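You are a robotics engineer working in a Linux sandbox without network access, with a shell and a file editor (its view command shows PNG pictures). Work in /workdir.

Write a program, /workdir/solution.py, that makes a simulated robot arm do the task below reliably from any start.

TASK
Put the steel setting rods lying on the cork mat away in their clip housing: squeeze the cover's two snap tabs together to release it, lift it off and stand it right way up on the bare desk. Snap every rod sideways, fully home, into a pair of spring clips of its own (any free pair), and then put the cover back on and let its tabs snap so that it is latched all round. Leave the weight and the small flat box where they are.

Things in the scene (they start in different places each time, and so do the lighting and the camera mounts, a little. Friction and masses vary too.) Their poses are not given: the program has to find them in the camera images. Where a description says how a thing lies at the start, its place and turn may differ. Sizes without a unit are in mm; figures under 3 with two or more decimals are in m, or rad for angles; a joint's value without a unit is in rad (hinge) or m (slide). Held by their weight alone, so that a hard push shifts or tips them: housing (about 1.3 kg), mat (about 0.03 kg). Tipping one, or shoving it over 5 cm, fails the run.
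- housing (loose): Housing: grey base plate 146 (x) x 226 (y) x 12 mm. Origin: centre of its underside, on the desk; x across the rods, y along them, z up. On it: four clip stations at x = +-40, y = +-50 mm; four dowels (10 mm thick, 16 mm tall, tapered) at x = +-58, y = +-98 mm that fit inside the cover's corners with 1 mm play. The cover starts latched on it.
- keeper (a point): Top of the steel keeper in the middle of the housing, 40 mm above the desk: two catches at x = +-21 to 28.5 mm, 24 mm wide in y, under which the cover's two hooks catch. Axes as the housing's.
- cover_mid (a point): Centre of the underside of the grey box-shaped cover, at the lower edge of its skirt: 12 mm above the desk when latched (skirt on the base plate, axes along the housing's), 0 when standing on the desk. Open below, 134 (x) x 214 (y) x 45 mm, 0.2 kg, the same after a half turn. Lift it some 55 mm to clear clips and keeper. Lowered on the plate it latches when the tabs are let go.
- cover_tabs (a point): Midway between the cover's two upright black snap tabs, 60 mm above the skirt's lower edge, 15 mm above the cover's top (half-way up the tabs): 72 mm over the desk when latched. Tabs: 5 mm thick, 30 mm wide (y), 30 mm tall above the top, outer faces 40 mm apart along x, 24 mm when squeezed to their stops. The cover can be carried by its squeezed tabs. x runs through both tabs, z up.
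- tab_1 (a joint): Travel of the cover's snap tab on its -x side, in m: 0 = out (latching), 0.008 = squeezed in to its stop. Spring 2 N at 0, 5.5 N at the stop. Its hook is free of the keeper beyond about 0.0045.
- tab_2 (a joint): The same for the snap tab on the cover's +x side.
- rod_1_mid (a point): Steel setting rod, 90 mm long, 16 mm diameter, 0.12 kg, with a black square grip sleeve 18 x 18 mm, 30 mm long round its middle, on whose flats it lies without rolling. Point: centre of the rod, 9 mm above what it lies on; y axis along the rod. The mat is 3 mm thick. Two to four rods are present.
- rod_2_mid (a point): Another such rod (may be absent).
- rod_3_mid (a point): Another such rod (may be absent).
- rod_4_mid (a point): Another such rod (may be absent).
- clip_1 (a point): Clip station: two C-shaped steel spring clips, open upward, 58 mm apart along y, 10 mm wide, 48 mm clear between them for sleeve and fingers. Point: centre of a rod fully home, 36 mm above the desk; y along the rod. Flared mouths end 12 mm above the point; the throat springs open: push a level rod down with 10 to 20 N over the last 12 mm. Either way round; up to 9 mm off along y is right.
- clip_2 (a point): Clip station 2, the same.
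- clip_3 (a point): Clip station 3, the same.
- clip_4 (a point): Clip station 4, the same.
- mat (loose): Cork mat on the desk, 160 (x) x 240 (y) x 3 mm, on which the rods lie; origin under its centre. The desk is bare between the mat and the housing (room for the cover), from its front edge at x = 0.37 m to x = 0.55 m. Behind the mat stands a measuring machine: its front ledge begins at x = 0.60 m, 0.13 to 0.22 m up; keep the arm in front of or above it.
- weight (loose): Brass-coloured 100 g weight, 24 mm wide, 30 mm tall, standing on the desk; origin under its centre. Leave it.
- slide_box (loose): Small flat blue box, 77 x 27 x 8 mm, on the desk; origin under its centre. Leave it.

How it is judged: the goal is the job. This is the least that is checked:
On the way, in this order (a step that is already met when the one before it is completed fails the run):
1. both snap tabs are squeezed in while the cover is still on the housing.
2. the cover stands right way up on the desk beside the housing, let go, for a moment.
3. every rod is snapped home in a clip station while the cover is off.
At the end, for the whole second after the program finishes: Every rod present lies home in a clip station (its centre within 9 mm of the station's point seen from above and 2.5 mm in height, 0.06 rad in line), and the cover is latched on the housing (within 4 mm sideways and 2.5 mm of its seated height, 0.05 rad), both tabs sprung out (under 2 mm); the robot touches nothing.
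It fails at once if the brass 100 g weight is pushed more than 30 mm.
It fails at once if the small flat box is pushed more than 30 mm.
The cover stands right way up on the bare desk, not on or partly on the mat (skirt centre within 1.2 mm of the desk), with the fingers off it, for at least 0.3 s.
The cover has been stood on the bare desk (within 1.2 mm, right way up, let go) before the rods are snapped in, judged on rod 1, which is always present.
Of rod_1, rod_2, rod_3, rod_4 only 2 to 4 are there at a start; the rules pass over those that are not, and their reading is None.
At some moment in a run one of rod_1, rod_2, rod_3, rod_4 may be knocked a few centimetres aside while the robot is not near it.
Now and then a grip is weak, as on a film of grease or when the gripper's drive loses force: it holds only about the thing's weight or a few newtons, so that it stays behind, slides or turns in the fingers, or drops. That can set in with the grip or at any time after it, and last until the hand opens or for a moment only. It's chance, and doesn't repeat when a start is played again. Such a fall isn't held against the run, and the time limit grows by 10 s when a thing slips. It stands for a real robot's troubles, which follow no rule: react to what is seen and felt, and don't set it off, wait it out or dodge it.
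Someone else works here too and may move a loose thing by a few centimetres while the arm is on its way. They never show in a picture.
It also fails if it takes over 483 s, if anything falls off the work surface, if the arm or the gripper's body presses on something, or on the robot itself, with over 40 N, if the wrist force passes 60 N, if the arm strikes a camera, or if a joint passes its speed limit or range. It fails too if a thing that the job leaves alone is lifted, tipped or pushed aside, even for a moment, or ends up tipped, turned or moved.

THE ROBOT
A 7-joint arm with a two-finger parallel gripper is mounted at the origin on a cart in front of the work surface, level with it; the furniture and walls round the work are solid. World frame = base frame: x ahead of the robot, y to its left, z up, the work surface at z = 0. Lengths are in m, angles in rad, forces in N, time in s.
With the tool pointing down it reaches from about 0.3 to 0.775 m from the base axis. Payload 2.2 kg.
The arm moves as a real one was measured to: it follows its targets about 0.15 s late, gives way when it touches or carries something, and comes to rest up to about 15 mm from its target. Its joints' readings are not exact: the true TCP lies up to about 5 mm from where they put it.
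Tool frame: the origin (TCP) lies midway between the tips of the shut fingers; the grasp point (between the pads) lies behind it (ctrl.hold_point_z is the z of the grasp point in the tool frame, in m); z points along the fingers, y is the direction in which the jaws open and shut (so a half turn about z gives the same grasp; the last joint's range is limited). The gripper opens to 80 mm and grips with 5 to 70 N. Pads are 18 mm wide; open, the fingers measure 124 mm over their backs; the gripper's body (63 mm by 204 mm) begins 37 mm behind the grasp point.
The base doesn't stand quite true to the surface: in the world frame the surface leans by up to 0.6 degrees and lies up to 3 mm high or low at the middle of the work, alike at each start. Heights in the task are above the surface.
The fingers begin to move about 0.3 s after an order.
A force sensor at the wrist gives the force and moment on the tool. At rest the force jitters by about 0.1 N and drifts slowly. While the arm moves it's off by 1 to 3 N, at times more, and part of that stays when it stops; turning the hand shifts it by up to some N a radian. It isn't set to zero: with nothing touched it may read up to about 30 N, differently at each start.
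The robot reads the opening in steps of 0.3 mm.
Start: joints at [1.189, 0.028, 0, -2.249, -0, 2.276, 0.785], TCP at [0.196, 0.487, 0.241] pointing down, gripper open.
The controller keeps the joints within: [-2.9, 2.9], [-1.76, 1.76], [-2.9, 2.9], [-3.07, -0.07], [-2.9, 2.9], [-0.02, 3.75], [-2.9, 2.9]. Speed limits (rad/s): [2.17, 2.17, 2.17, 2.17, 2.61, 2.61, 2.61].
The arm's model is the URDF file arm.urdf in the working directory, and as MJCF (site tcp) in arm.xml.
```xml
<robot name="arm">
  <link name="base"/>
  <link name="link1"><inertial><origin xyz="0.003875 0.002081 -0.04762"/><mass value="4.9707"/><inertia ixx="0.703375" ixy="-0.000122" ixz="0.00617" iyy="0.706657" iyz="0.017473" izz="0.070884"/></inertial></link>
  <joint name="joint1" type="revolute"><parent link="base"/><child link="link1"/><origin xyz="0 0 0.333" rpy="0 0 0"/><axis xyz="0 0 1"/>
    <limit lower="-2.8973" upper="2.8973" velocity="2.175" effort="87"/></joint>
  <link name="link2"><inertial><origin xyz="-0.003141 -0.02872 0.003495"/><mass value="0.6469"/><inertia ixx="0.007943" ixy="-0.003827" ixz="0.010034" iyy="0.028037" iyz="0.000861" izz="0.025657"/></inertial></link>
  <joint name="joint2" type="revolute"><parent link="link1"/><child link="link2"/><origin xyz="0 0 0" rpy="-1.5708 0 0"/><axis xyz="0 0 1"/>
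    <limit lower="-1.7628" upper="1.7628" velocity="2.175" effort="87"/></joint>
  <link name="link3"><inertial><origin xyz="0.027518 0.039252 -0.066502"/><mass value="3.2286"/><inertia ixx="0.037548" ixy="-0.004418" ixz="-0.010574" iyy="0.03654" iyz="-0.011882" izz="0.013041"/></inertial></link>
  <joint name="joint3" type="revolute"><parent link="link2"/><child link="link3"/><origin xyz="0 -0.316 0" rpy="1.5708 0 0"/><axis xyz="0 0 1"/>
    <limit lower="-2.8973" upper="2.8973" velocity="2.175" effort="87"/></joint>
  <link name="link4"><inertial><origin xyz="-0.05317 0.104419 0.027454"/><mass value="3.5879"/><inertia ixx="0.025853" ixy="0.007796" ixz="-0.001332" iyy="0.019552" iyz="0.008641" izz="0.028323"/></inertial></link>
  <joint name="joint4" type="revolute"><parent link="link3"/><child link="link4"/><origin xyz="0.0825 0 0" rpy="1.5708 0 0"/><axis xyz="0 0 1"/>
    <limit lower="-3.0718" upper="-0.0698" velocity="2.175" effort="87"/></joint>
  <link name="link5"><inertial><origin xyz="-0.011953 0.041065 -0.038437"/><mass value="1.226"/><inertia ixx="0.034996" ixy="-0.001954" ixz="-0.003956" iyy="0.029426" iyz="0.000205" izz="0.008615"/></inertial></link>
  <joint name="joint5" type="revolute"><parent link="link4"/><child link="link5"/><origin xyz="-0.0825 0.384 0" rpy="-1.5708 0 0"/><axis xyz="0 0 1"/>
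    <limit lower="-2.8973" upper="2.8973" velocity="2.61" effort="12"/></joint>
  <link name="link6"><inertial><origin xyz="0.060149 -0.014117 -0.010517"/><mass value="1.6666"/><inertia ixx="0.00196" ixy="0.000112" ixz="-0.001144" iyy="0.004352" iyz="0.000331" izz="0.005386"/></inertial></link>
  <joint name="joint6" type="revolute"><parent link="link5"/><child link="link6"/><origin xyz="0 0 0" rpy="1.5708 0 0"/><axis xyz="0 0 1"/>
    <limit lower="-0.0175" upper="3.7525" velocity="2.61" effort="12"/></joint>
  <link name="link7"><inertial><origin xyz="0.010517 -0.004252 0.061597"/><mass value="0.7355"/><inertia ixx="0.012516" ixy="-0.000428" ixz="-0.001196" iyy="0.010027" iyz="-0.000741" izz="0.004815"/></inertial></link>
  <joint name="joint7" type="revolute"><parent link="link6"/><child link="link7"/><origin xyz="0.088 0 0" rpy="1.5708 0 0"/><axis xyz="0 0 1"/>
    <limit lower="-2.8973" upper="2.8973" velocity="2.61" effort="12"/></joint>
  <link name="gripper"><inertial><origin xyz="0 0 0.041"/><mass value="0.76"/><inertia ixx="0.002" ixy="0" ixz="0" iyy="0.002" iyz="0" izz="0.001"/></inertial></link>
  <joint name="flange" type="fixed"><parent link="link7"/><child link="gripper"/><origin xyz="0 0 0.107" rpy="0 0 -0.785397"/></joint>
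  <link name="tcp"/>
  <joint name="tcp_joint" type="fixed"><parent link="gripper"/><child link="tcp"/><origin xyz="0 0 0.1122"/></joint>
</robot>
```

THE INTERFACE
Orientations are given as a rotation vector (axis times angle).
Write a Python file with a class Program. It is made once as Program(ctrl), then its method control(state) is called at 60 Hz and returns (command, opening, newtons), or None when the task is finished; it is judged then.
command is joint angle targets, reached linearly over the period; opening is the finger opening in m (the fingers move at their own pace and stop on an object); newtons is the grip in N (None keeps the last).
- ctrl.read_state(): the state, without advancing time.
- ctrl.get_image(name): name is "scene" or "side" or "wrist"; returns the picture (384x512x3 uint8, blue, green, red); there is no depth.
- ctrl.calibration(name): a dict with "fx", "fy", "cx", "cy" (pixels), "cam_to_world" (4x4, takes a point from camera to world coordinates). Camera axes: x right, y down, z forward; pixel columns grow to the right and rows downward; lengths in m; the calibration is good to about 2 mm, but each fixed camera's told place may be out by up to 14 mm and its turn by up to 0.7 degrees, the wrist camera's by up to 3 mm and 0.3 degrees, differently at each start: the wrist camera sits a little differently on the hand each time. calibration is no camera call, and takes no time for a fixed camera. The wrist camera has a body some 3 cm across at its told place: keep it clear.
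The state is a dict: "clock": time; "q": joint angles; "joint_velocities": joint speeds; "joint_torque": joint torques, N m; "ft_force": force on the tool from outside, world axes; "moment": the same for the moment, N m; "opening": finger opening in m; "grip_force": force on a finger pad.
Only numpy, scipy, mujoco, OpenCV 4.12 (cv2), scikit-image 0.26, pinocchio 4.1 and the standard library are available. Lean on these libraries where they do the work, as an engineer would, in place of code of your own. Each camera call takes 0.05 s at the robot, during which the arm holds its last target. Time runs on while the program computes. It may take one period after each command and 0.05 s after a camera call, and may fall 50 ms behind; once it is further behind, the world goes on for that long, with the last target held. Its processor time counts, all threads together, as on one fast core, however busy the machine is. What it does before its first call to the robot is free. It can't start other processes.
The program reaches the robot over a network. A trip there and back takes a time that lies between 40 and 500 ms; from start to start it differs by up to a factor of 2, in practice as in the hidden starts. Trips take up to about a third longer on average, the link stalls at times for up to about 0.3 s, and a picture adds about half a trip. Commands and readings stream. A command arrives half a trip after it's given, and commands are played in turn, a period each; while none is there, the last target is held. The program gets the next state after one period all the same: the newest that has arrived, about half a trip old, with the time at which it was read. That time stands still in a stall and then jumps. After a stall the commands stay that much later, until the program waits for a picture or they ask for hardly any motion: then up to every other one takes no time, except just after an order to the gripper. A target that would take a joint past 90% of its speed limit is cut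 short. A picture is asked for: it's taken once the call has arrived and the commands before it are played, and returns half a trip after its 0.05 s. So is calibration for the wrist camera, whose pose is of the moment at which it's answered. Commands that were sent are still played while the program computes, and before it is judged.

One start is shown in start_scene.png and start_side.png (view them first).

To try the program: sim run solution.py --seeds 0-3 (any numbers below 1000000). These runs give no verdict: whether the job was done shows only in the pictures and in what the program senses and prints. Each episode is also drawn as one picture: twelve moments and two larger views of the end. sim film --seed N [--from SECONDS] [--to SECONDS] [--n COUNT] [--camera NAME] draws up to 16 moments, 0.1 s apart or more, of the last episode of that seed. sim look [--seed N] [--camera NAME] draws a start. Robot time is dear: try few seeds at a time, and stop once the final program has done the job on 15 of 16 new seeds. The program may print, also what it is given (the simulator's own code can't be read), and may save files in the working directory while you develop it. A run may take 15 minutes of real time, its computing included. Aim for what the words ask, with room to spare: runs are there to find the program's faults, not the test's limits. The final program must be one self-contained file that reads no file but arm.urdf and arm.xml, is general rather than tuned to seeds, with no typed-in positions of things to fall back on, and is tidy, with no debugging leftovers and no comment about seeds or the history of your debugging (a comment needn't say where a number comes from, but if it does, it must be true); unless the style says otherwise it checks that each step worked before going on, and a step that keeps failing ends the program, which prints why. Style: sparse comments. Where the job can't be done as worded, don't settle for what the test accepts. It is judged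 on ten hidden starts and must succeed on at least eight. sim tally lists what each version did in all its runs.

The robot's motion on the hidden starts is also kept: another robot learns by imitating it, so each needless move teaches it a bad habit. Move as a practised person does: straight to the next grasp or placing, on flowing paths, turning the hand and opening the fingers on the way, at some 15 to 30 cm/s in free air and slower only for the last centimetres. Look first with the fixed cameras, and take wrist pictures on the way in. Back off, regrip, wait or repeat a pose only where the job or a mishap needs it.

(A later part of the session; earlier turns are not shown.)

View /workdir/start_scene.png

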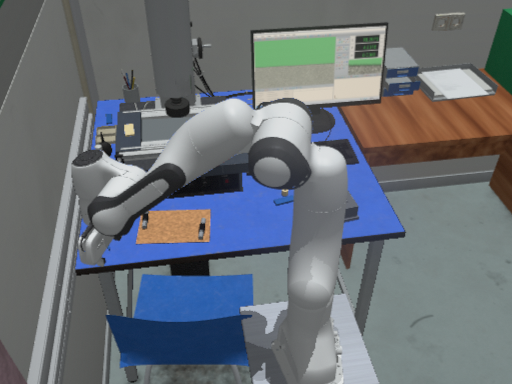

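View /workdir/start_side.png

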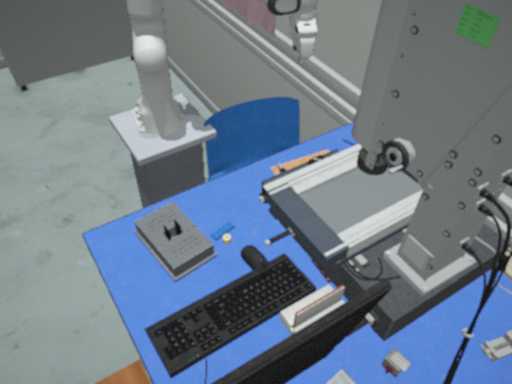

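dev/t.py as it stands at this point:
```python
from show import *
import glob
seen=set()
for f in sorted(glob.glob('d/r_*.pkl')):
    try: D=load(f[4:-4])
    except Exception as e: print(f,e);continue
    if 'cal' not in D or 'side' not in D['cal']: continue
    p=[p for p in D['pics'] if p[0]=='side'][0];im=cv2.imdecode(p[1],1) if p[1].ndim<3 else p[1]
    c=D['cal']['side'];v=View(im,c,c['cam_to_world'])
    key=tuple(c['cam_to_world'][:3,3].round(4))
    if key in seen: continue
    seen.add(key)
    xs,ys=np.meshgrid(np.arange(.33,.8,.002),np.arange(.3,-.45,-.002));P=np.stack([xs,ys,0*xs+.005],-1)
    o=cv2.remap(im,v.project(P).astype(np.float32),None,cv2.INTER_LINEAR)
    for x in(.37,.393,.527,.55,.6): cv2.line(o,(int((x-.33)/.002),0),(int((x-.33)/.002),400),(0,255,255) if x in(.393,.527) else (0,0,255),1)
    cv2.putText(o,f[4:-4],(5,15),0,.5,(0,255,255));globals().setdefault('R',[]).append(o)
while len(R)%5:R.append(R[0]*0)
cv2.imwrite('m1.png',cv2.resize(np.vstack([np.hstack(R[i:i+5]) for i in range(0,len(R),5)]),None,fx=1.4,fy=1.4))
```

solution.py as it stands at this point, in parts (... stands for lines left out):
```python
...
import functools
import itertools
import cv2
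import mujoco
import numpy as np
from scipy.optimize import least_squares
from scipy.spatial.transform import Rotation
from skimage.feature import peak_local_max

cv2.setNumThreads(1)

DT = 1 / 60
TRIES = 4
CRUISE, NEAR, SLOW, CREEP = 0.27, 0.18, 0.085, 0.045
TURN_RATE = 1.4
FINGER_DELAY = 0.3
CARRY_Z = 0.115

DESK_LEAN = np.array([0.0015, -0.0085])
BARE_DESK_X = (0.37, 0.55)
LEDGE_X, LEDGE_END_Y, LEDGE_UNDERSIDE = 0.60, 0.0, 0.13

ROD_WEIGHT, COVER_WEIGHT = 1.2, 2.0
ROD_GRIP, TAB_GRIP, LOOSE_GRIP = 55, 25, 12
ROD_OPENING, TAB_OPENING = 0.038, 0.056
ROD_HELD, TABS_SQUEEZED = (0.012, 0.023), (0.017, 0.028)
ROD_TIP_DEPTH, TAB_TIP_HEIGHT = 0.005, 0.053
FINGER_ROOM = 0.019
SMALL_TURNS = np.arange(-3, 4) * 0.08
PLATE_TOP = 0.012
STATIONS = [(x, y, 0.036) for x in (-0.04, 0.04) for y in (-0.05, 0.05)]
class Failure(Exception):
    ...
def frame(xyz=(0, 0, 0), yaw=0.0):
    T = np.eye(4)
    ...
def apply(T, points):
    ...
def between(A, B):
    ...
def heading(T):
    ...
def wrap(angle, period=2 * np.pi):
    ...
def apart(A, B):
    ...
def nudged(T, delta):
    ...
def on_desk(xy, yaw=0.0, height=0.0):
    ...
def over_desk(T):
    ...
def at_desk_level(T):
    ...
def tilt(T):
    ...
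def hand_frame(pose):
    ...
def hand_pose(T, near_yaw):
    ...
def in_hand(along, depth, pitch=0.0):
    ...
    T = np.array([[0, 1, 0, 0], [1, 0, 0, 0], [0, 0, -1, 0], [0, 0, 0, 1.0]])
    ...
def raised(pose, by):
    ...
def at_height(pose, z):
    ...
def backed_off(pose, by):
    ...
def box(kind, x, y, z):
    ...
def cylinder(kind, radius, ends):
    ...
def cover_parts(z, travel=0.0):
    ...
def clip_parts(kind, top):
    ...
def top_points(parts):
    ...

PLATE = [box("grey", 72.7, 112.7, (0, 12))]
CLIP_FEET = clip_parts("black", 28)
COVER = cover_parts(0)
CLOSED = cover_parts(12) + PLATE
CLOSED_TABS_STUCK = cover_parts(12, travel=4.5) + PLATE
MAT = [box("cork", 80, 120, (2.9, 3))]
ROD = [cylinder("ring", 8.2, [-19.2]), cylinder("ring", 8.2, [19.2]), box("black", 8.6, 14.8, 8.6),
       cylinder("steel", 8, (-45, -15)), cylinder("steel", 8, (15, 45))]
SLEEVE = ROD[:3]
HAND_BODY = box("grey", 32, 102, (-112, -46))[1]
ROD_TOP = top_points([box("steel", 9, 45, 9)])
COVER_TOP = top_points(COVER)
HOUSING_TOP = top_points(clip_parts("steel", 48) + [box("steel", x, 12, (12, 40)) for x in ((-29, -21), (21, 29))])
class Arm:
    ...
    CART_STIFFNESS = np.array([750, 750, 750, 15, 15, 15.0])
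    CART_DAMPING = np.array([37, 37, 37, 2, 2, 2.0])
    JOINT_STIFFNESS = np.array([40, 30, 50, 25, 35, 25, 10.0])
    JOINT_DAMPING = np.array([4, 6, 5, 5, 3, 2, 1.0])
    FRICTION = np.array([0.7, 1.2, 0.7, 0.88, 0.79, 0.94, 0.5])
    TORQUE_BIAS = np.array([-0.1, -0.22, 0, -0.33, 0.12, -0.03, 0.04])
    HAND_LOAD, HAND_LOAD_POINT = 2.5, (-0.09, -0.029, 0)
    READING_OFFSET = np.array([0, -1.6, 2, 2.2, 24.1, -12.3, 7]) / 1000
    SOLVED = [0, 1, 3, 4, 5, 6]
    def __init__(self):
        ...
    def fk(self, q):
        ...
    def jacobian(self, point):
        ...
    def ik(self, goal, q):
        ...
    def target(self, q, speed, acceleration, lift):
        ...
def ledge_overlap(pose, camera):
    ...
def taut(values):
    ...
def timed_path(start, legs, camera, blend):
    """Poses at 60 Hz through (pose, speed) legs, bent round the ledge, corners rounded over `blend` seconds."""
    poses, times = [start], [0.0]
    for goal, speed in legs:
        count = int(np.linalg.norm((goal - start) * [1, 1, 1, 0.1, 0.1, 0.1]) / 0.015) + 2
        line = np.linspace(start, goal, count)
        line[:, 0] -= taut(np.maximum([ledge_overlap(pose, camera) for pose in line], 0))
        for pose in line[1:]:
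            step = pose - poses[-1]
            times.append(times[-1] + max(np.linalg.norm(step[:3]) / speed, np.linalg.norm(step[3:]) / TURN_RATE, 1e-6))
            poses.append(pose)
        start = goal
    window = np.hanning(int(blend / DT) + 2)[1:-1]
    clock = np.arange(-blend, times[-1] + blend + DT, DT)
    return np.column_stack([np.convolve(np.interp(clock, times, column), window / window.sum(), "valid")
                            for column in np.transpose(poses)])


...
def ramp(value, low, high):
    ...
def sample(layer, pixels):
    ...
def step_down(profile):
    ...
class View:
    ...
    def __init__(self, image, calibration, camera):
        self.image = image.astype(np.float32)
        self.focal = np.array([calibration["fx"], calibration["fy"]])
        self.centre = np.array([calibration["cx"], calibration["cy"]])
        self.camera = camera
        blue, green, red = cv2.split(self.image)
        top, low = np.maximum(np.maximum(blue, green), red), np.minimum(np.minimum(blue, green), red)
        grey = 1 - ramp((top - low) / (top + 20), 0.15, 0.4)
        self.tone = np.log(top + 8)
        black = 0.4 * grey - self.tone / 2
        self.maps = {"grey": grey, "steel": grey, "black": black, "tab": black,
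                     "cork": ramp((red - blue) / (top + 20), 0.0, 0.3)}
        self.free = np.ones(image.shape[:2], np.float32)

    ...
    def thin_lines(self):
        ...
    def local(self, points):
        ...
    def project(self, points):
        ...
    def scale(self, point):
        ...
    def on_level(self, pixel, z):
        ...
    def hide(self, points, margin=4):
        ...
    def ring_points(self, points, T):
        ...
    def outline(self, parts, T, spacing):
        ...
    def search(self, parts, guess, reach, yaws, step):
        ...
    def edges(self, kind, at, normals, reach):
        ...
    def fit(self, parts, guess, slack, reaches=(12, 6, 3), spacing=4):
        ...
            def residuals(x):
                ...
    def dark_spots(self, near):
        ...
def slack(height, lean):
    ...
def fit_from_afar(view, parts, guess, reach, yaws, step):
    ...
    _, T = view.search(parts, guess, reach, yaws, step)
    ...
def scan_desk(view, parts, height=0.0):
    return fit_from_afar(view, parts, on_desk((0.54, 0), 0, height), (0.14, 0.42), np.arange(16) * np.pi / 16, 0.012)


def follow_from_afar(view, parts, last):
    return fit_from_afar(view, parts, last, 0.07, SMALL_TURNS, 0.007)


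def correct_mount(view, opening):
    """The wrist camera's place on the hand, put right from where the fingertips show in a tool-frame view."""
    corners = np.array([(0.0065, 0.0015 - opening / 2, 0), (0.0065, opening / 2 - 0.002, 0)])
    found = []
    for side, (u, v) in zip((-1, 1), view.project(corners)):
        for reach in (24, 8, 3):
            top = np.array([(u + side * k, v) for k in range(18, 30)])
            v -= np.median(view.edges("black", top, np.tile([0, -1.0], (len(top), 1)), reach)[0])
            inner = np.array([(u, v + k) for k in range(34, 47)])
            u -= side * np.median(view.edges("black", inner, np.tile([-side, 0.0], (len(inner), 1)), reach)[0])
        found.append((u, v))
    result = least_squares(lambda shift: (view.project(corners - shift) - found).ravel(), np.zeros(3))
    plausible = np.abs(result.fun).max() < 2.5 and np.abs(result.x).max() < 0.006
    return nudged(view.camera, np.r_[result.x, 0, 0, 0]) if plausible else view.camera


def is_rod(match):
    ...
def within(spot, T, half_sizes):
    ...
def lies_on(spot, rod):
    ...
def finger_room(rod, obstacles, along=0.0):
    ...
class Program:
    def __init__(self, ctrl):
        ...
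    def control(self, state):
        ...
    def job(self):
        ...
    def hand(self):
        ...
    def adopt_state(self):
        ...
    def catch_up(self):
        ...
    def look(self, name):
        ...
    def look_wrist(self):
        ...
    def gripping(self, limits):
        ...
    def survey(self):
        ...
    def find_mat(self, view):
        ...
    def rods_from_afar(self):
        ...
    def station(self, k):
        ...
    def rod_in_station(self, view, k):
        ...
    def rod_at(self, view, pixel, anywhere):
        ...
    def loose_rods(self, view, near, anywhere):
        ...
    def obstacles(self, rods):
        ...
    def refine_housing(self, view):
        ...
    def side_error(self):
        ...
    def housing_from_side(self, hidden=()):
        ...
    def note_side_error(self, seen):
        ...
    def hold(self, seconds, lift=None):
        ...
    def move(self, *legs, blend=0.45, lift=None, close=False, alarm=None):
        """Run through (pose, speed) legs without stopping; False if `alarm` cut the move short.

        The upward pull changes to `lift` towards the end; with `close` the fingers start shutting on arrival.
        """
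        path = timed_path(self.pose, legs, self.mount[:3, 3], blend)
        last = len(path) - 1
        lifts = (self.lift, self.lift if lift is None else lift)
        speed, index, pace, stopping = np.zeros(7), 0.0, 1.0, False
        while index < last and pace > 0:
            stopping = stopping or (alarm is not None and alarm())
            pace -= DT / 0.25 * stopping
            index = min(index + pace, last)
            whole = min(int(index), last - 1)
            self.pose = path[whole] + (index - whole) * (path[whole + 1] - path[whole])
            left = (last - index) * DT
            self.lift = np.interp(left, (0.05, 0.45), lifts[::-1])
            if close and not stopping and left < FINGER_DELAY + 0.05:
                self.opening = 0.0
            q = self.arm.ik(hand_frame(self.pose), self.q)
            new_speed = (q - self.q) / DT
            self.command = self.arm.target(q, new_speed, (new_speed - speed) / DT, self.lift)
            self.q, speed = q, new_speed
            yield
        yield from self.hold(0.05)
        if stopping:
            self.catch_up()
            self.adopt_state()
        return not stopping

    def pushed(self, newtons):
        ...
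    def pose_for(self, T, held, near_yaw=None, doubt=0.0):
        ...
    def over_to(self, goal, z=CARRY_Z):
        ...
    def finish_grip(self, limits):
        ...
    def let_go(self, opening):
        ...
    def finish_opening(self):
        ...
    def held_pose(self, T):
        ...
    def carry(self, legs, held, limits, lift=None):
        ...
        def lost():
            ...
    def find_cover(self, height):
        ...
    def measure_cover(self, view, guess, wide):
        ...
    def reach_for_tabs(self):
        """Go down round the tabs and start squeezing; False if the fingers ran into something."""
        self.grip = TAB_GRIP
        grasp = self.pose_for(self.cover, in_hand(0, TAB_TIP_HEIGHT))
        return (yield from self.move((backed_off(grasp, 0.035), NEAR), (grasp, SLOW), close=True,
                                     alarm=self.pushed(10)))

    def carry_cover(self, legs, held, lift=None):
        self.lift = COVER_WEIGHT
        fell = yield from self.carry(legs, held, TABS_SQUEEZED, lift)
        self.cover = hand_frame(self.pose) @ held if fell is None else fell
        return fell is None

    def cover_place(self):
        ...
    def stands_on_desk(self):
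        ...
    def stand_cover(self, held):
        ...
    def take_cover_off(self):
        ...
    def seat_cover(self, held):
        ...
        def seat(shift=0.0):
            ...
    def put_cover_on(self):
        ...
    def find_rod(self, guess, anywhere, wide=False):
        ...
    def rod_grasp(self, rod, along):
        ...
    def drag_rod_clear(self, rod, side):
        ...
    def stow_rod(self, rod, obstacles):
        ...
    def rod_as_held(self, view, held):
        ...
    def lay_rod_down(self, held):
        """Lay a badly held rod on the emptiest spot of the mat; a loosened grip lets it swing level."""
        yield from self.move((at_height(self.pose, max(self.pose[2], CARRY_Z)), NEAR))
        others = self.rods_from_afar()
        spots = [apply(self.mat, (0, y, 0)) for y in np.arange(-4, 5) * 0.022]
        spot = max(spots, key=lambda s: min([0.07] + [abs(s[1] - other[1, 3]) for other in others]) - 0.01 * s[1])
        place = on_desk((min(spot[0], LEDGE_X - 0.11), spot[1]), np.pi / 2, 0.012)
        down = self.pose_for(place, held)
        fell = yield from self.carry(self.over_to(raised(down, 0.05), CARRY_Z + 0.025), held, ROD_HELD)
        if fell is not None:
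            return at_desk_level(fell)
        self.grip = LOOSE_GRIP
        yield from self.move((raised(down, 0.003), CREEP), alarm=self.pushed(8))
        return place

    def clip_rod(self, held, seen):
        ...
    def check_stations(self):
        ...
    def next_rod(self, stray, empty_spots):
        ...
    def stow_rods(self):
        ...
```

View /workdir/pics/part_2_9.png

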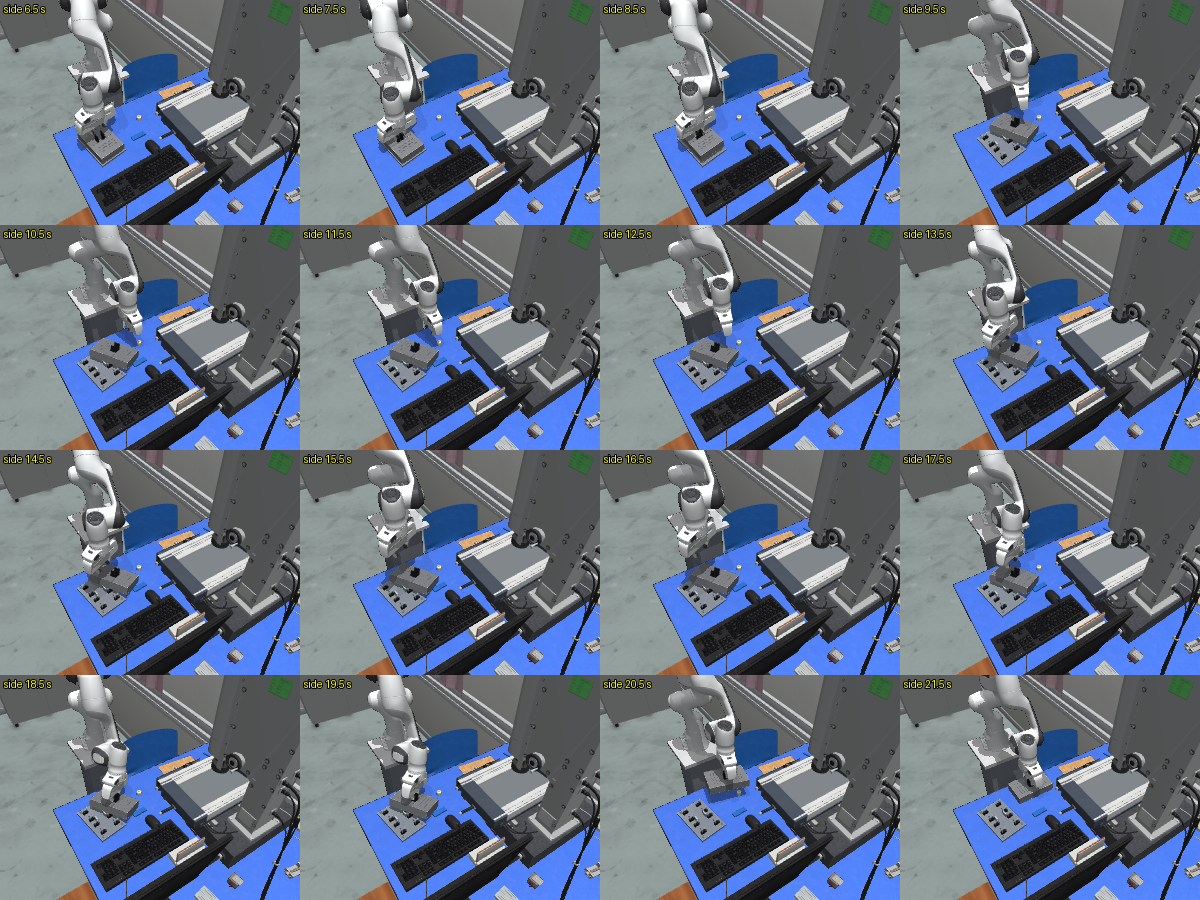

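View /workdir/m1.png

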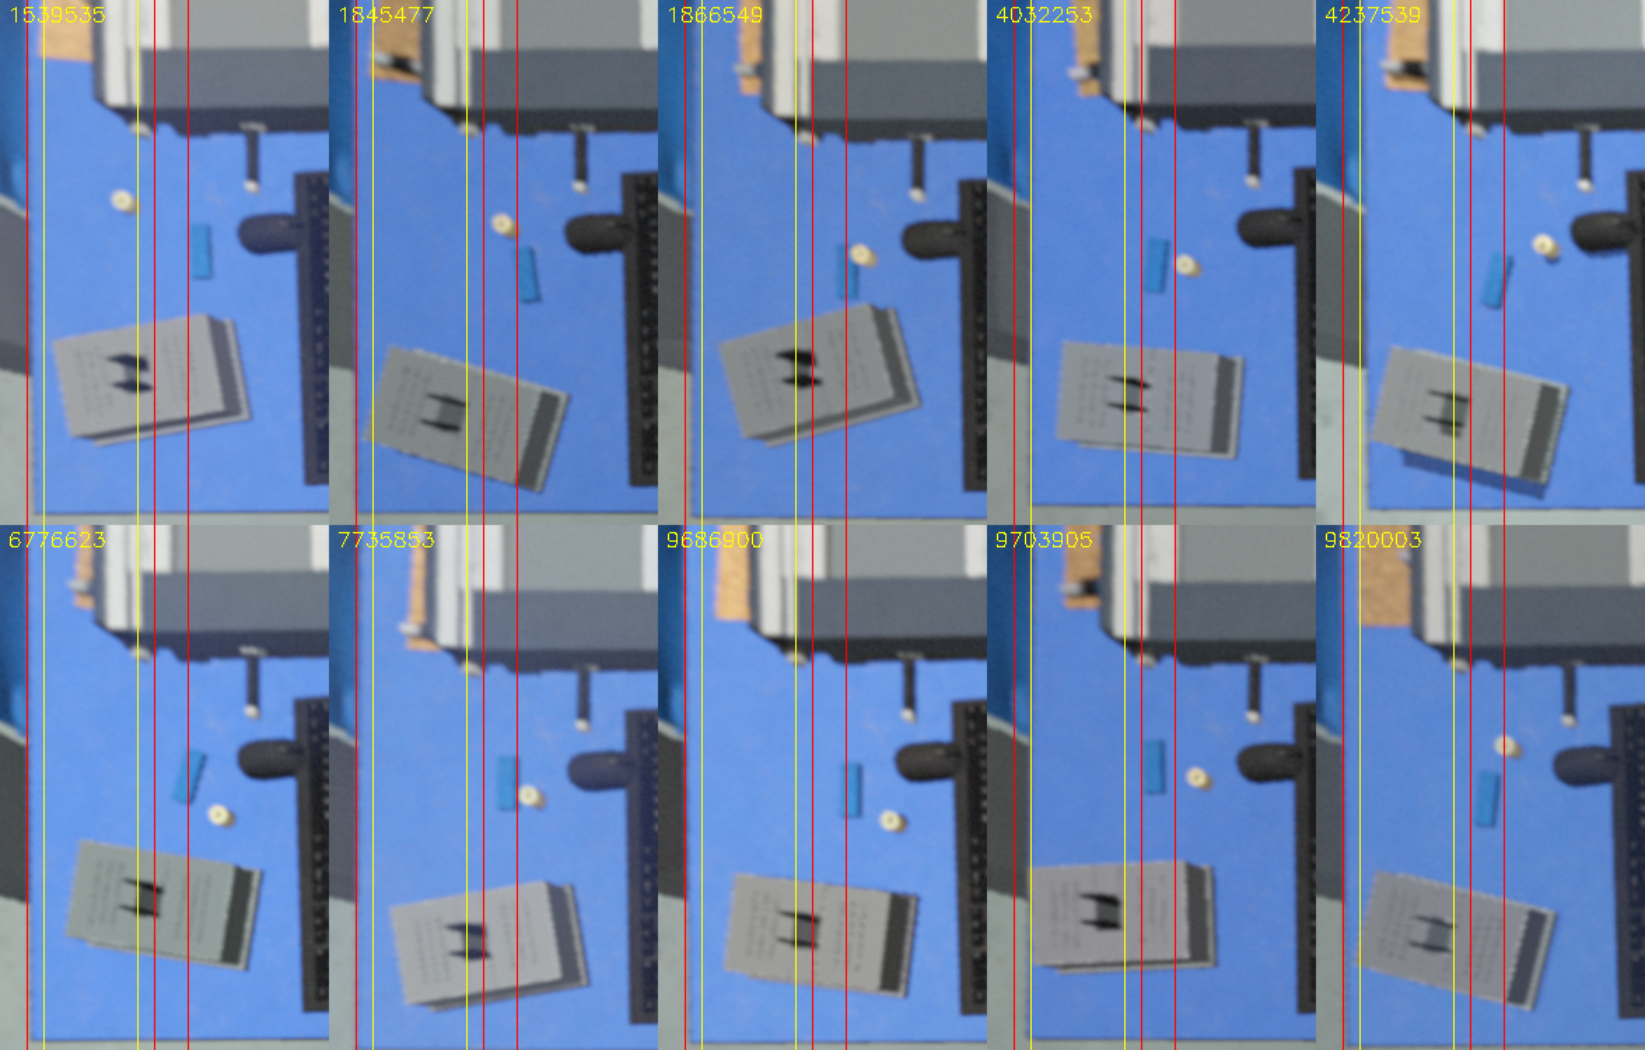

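```bash
cd /workdir && time (for s in $(seq 100 147); do sim look --seed $s --camera side | tail -1; done > /tmp/side_list; ); head -2 /tmp/side_list; python3 -c "
import cv2;print(cv2.imread(open('/tmp/side_list').read().split()[-1]).shape)"; sim look --seed 9 --camera scene; cat dev/show.py
```

```text
picture: /workdir/pics/look_14.png
picture: /workdir/pics/look_15.png
(384, 512, 3)
picture: /workdir/pics/look_62.png
import sys,pickle;sys.path[:0]=['/workdir/dev','/workdir']
import solution as S
from solution import *;from viz import *;from mont import *
def load(r):
    D=pickle.load(open('/workdir/d/r_%s.pkl'%r,'rb'));D['pics']=[(n,i if i.ndim==3 else cv2.imdecode(i,1),t) for n,i,t in D['pics']]
    D['fits']=[f[:6]+(f[6] if f[6].ndim==2 else np.unpackbits(f[6]).reshape(384,512),) for f in D['fits']];return D
if __name__=='__main__':
  I=[];sc=float(sys.argv[1])
  for a in sys.argv[2:]:
    r,ks=a.split(':');D=load(r)
    for k in map(int,ks.split(',')):
        n,i,st=D['pics'][k];im=cv2.resize((255*(i/255)**.7).astype('u1'),None,fx=sc,fy=sc,interpolation=2)
        for kk,nm,g,T,m,cam,free in D['fits']:
            if kk==k and m.mean()>.25:
                v=View(i,D['cal'][n],cam);v.free=free.astype('f4');o=draw(v,[(getattr(S,nm),T)],sc);v.free[:]=1;b=draw(v,[],sc);ch=(o!=b).any(2)&((o==255).any(2)&(o==0).any(2));im[ch]=o[ch]
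        cv2.putText(im,'%s %d t=%.1f'%(r,k,st['clock']),(3,14),0,.5,(255,255,255));I.append(im)
  mont(I,'/workdir/m1.png',2 if sc>1.4 else 3)

real	3m9.603s
user	0m2.136s
sys	0m0.695s
```

```bash
cd /workdir && cat > dev/t.py <<'E'
from show import *
c=load('4032253')['cal']['side'];R=[]
for n,f in enumerate(l.split()[-1] for l in open('/tmp/side_list')):
    im=cv2.imread(f);v=View(im,c,c['cam_to_world'])
    xs,ys=np.meshgrid(np.arange(.35,.75,.002),np.arange(.22,-.28,-.002));P=np.stack([xs,ys,0*xs+.005],-1)
    o=cv2.remap(im,v.project(P).astype(np.float32),None,cv2.INTER_LINEAR)
    for x in(.527,): cv2.line(o,(int((x-.35)/.002),0),(int((x-.35)/.002),400),(0,255,255),1)
    cv2.putText(o,str(100+n),(5,15),0,.5,(0,255,255));R.append(o)
cv2.imwrite('m1.png',np.vstack([np.hstack(R[i:i+10]+[R[0]*0]*(10-len(R[i:i+10]))) for i in range(0,len(R),10)]))
D=load('7711447');mont([cv2.resize(D['pics'][k][1],None,fx=1.5,fy=1.5) for k in (0,2,3,7)],'m2.png',2)
E
python3 dev/t.py
```

View /workdir/m1.png

View /workdir/m2.png

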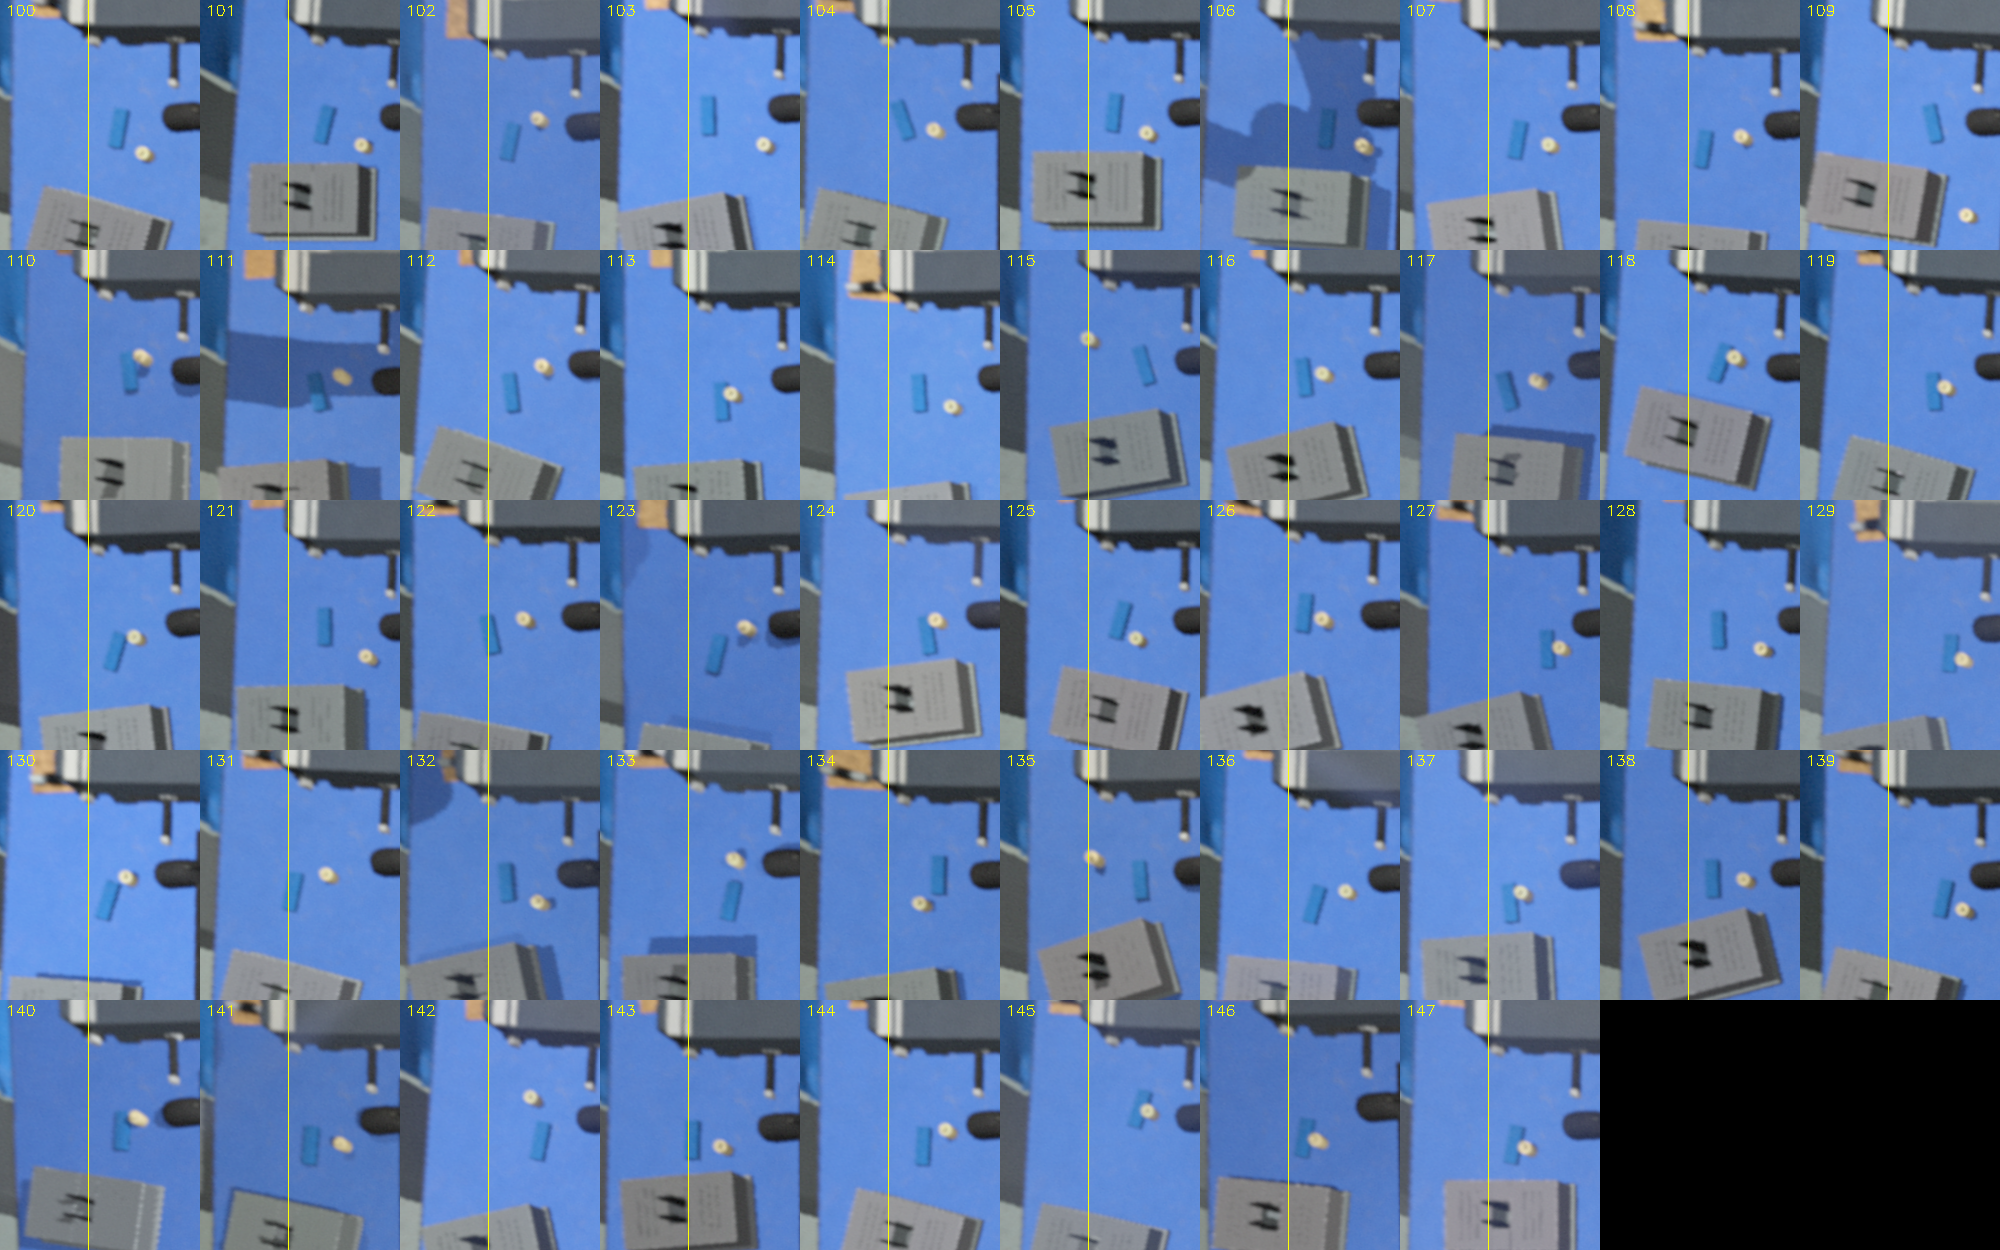

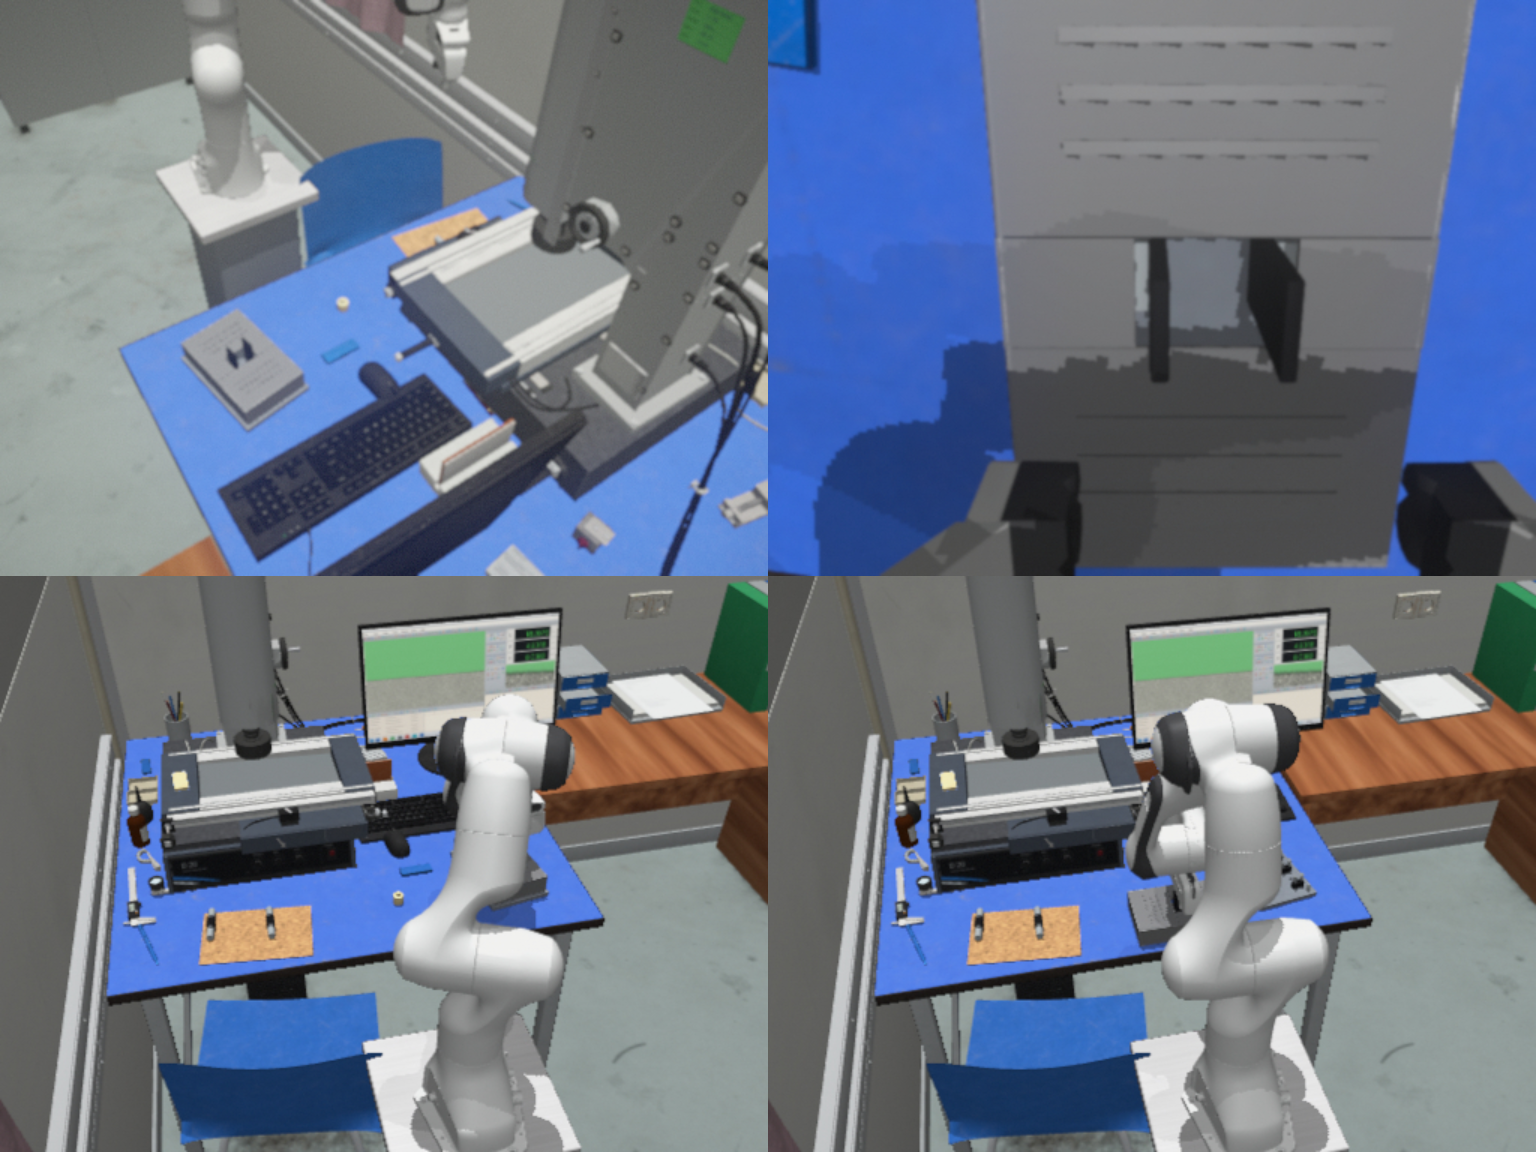

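```bash
cd /workdir && cp solution.py dev/sol_v7.py && grep -n "def carry_cover" -A16 solution.py && cat dev/ed.py && cat > dev/e.py <<'E'
from ed import edit
edit('TURN_RATE = 1.4\n','TURN_RATE, LEAN_RATE = 1.4, 0.5\nJOINT_RATES = np.array([1.3, 1.3, 1.3, 1.3, 1.5, 1.5, 1.9])\n')
edit('''            times.append(times[-1] + max(np.linalg.norm(step[:3]) / speed, np.linalg.norm(step[3:]) / TURN_RATE, 1e-6))
''','''            times.append(times[-1] + max(np.linalg.norm(step[:3]) / speed, np.linalg.norm(step[3:5]) / LEAN_RATE,
                                         abs(step[5]) / TURN_RATE, 1e-6))
''')
edit('''            pace -= DT / 0.25 * stopping
''','''            pace = min(pace + DT / 0.25 * (-1 if stopping else 1), pace / np.max(abs(speed) / JOINT_RATES + 1e-9), 1)
''')
edit('''        yield from self.move((at_height(self.pose, max(self.pose[2], CARRY_Z)), NEAR))
''','''        clear = at_height(self.pose, max(self.pose[2], 0.03))
        legs = [(clear.copy(), SLOW)]
        if clear[1] > LEDGE_END_Y:
            clear[0] = min(clear[0], LEDGE_X - 0.06)
        yield from self.move(*legs, (clear, NEAR), (at_height(clear, max(clear[2], CARRY_Z)), NEAR))
''')
edit('''ROD = [cylinder("ring"''','''WEIGHT = [("brass", cylinder("brass", 12, (0, 28))[1][:, [0, 2, 1]])]
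ROD = [cylinder("ring"''')
edit('''        self.maps = {"grey": grey, "steel": grey, "black": black, "tab": black,
                     "cork": ramp((red - blue) / (top + 20), 0.0, 0.3)}''','''        warmth = (red - blue) / (top + 20)
        self.maps = {"grey": grey, "steel": grey, "black": black, "tab": black,
                     "cork": ramp(warmth, 0.0, 0.3), "brass": ramp(warmth, -0.25, 0.15)}''')
edit('''def correct_mount(''','''def find_weight(view):
    score, T = view.search(WEIGHT, on_desk((0.56, -0.12)), (0.18, 0.25), [0], 0.006)
    return view.fit(WEIGHT, T, (0.01, 0.01, 0, 0, 0, 0), (3, 2), 1)[0] if score > 0.3 else None


def correct_mount(''')
E
PYTHONPATH=dev python3 dev/e.py; cat > dev/t.py <<'E'
from show import *;import glob,time
c=load('4032253')['cal']['side'];R=[];items=[(cv2.imread(l.split()[-1]),c) for l in open('/tmp/side_list')]
for i in '1539535 1845477 1866549 4032253 4237539 6776623 7735853 9686900 9703905 9820003'.split():
    D=load(i);items.append(([p for p in D['pics'] if p[0]=='side'][0][1],D['cal']['side']))
for im,c in items:
    v=View(im,c,c['cam_to_world']);t=time.time();T=find_weight(v);t=time.time()-t
    s,_=v.search(WEIGHT, on_desk((0.56, -0.12)), (0.18, 0.25), [0], 0.006)
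    u=v.project(T[:3,3]+[0,0,.014]);o0=u.astype(int)-12
    o=cv2.resize(im[o0[1]:o0[1]+25,o0[0]:o0[0]+25],None,fx=6,fy=6,interpolation=2)
    h=cv2.convexHull(((v.project(apply(T,WEIGHT[0][1]))-o0+.5)*6).astype('i4'));cv2.polylines(o,[h],True,(0,0,255))
    cv2.putText(o,'%.2f %d %d'%(s,T[0,3]*1e3,T[1,3]*1e3),(2,12),0,.45,(0,255,255));R.append(o)
print(t);mont(R,'m1.png',10)
E
python3 dev/t.py
```

View /workdir/m1.png

```text
855:    def carry_cover(self, legs, held, lift=None):
856-        self.lift = COVER_WEIGHT
857-        fell = yield from self.carry(legs, held, TABS_SQUEEZED, lift)
858-        self.cover = hand_frame(self.pose) @ held if fell is None else fell
859-        return fell is None
860-
861-    def cover_place(self):
862-        """Bare desk beside the housing, well away from the rods, the cover's long side along the desk's edge."""
863-        housing_edge = apply(self.housing, PLATE[0][1])[:, 1].max()
864-        spare = apply(self.mat, MAT[0][1])[:, 1].min() - housing_edge - 0.214
865-        if spare < 0.04:
866-            raise Failure("there is no room for the cover between the housing and the mat")
867-        return on_desk((np.mean(BARE_DESK_X), housing_edge + min(0.04, spare / 2) + 0.107))
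868-
869-    def stands_on_desk(self):
870-        offset = over_desk(self.cover)
871-        return (apart(self.cover, self.cover_place()) < 0.015 and abs(wrap(heading(self.cover), np.pi)) < 0.08
def edit(*pairs,fn='/workdir/solution.py'):
    s=open(fn).read()
    for a,b in zip(pairs[::2],pairs[1::2]):
        assert s.count(a)==1,(s.count(a),a);s=s.replace(a,b)
    open(fn,'w').write(s)
0.02954411506652832
```

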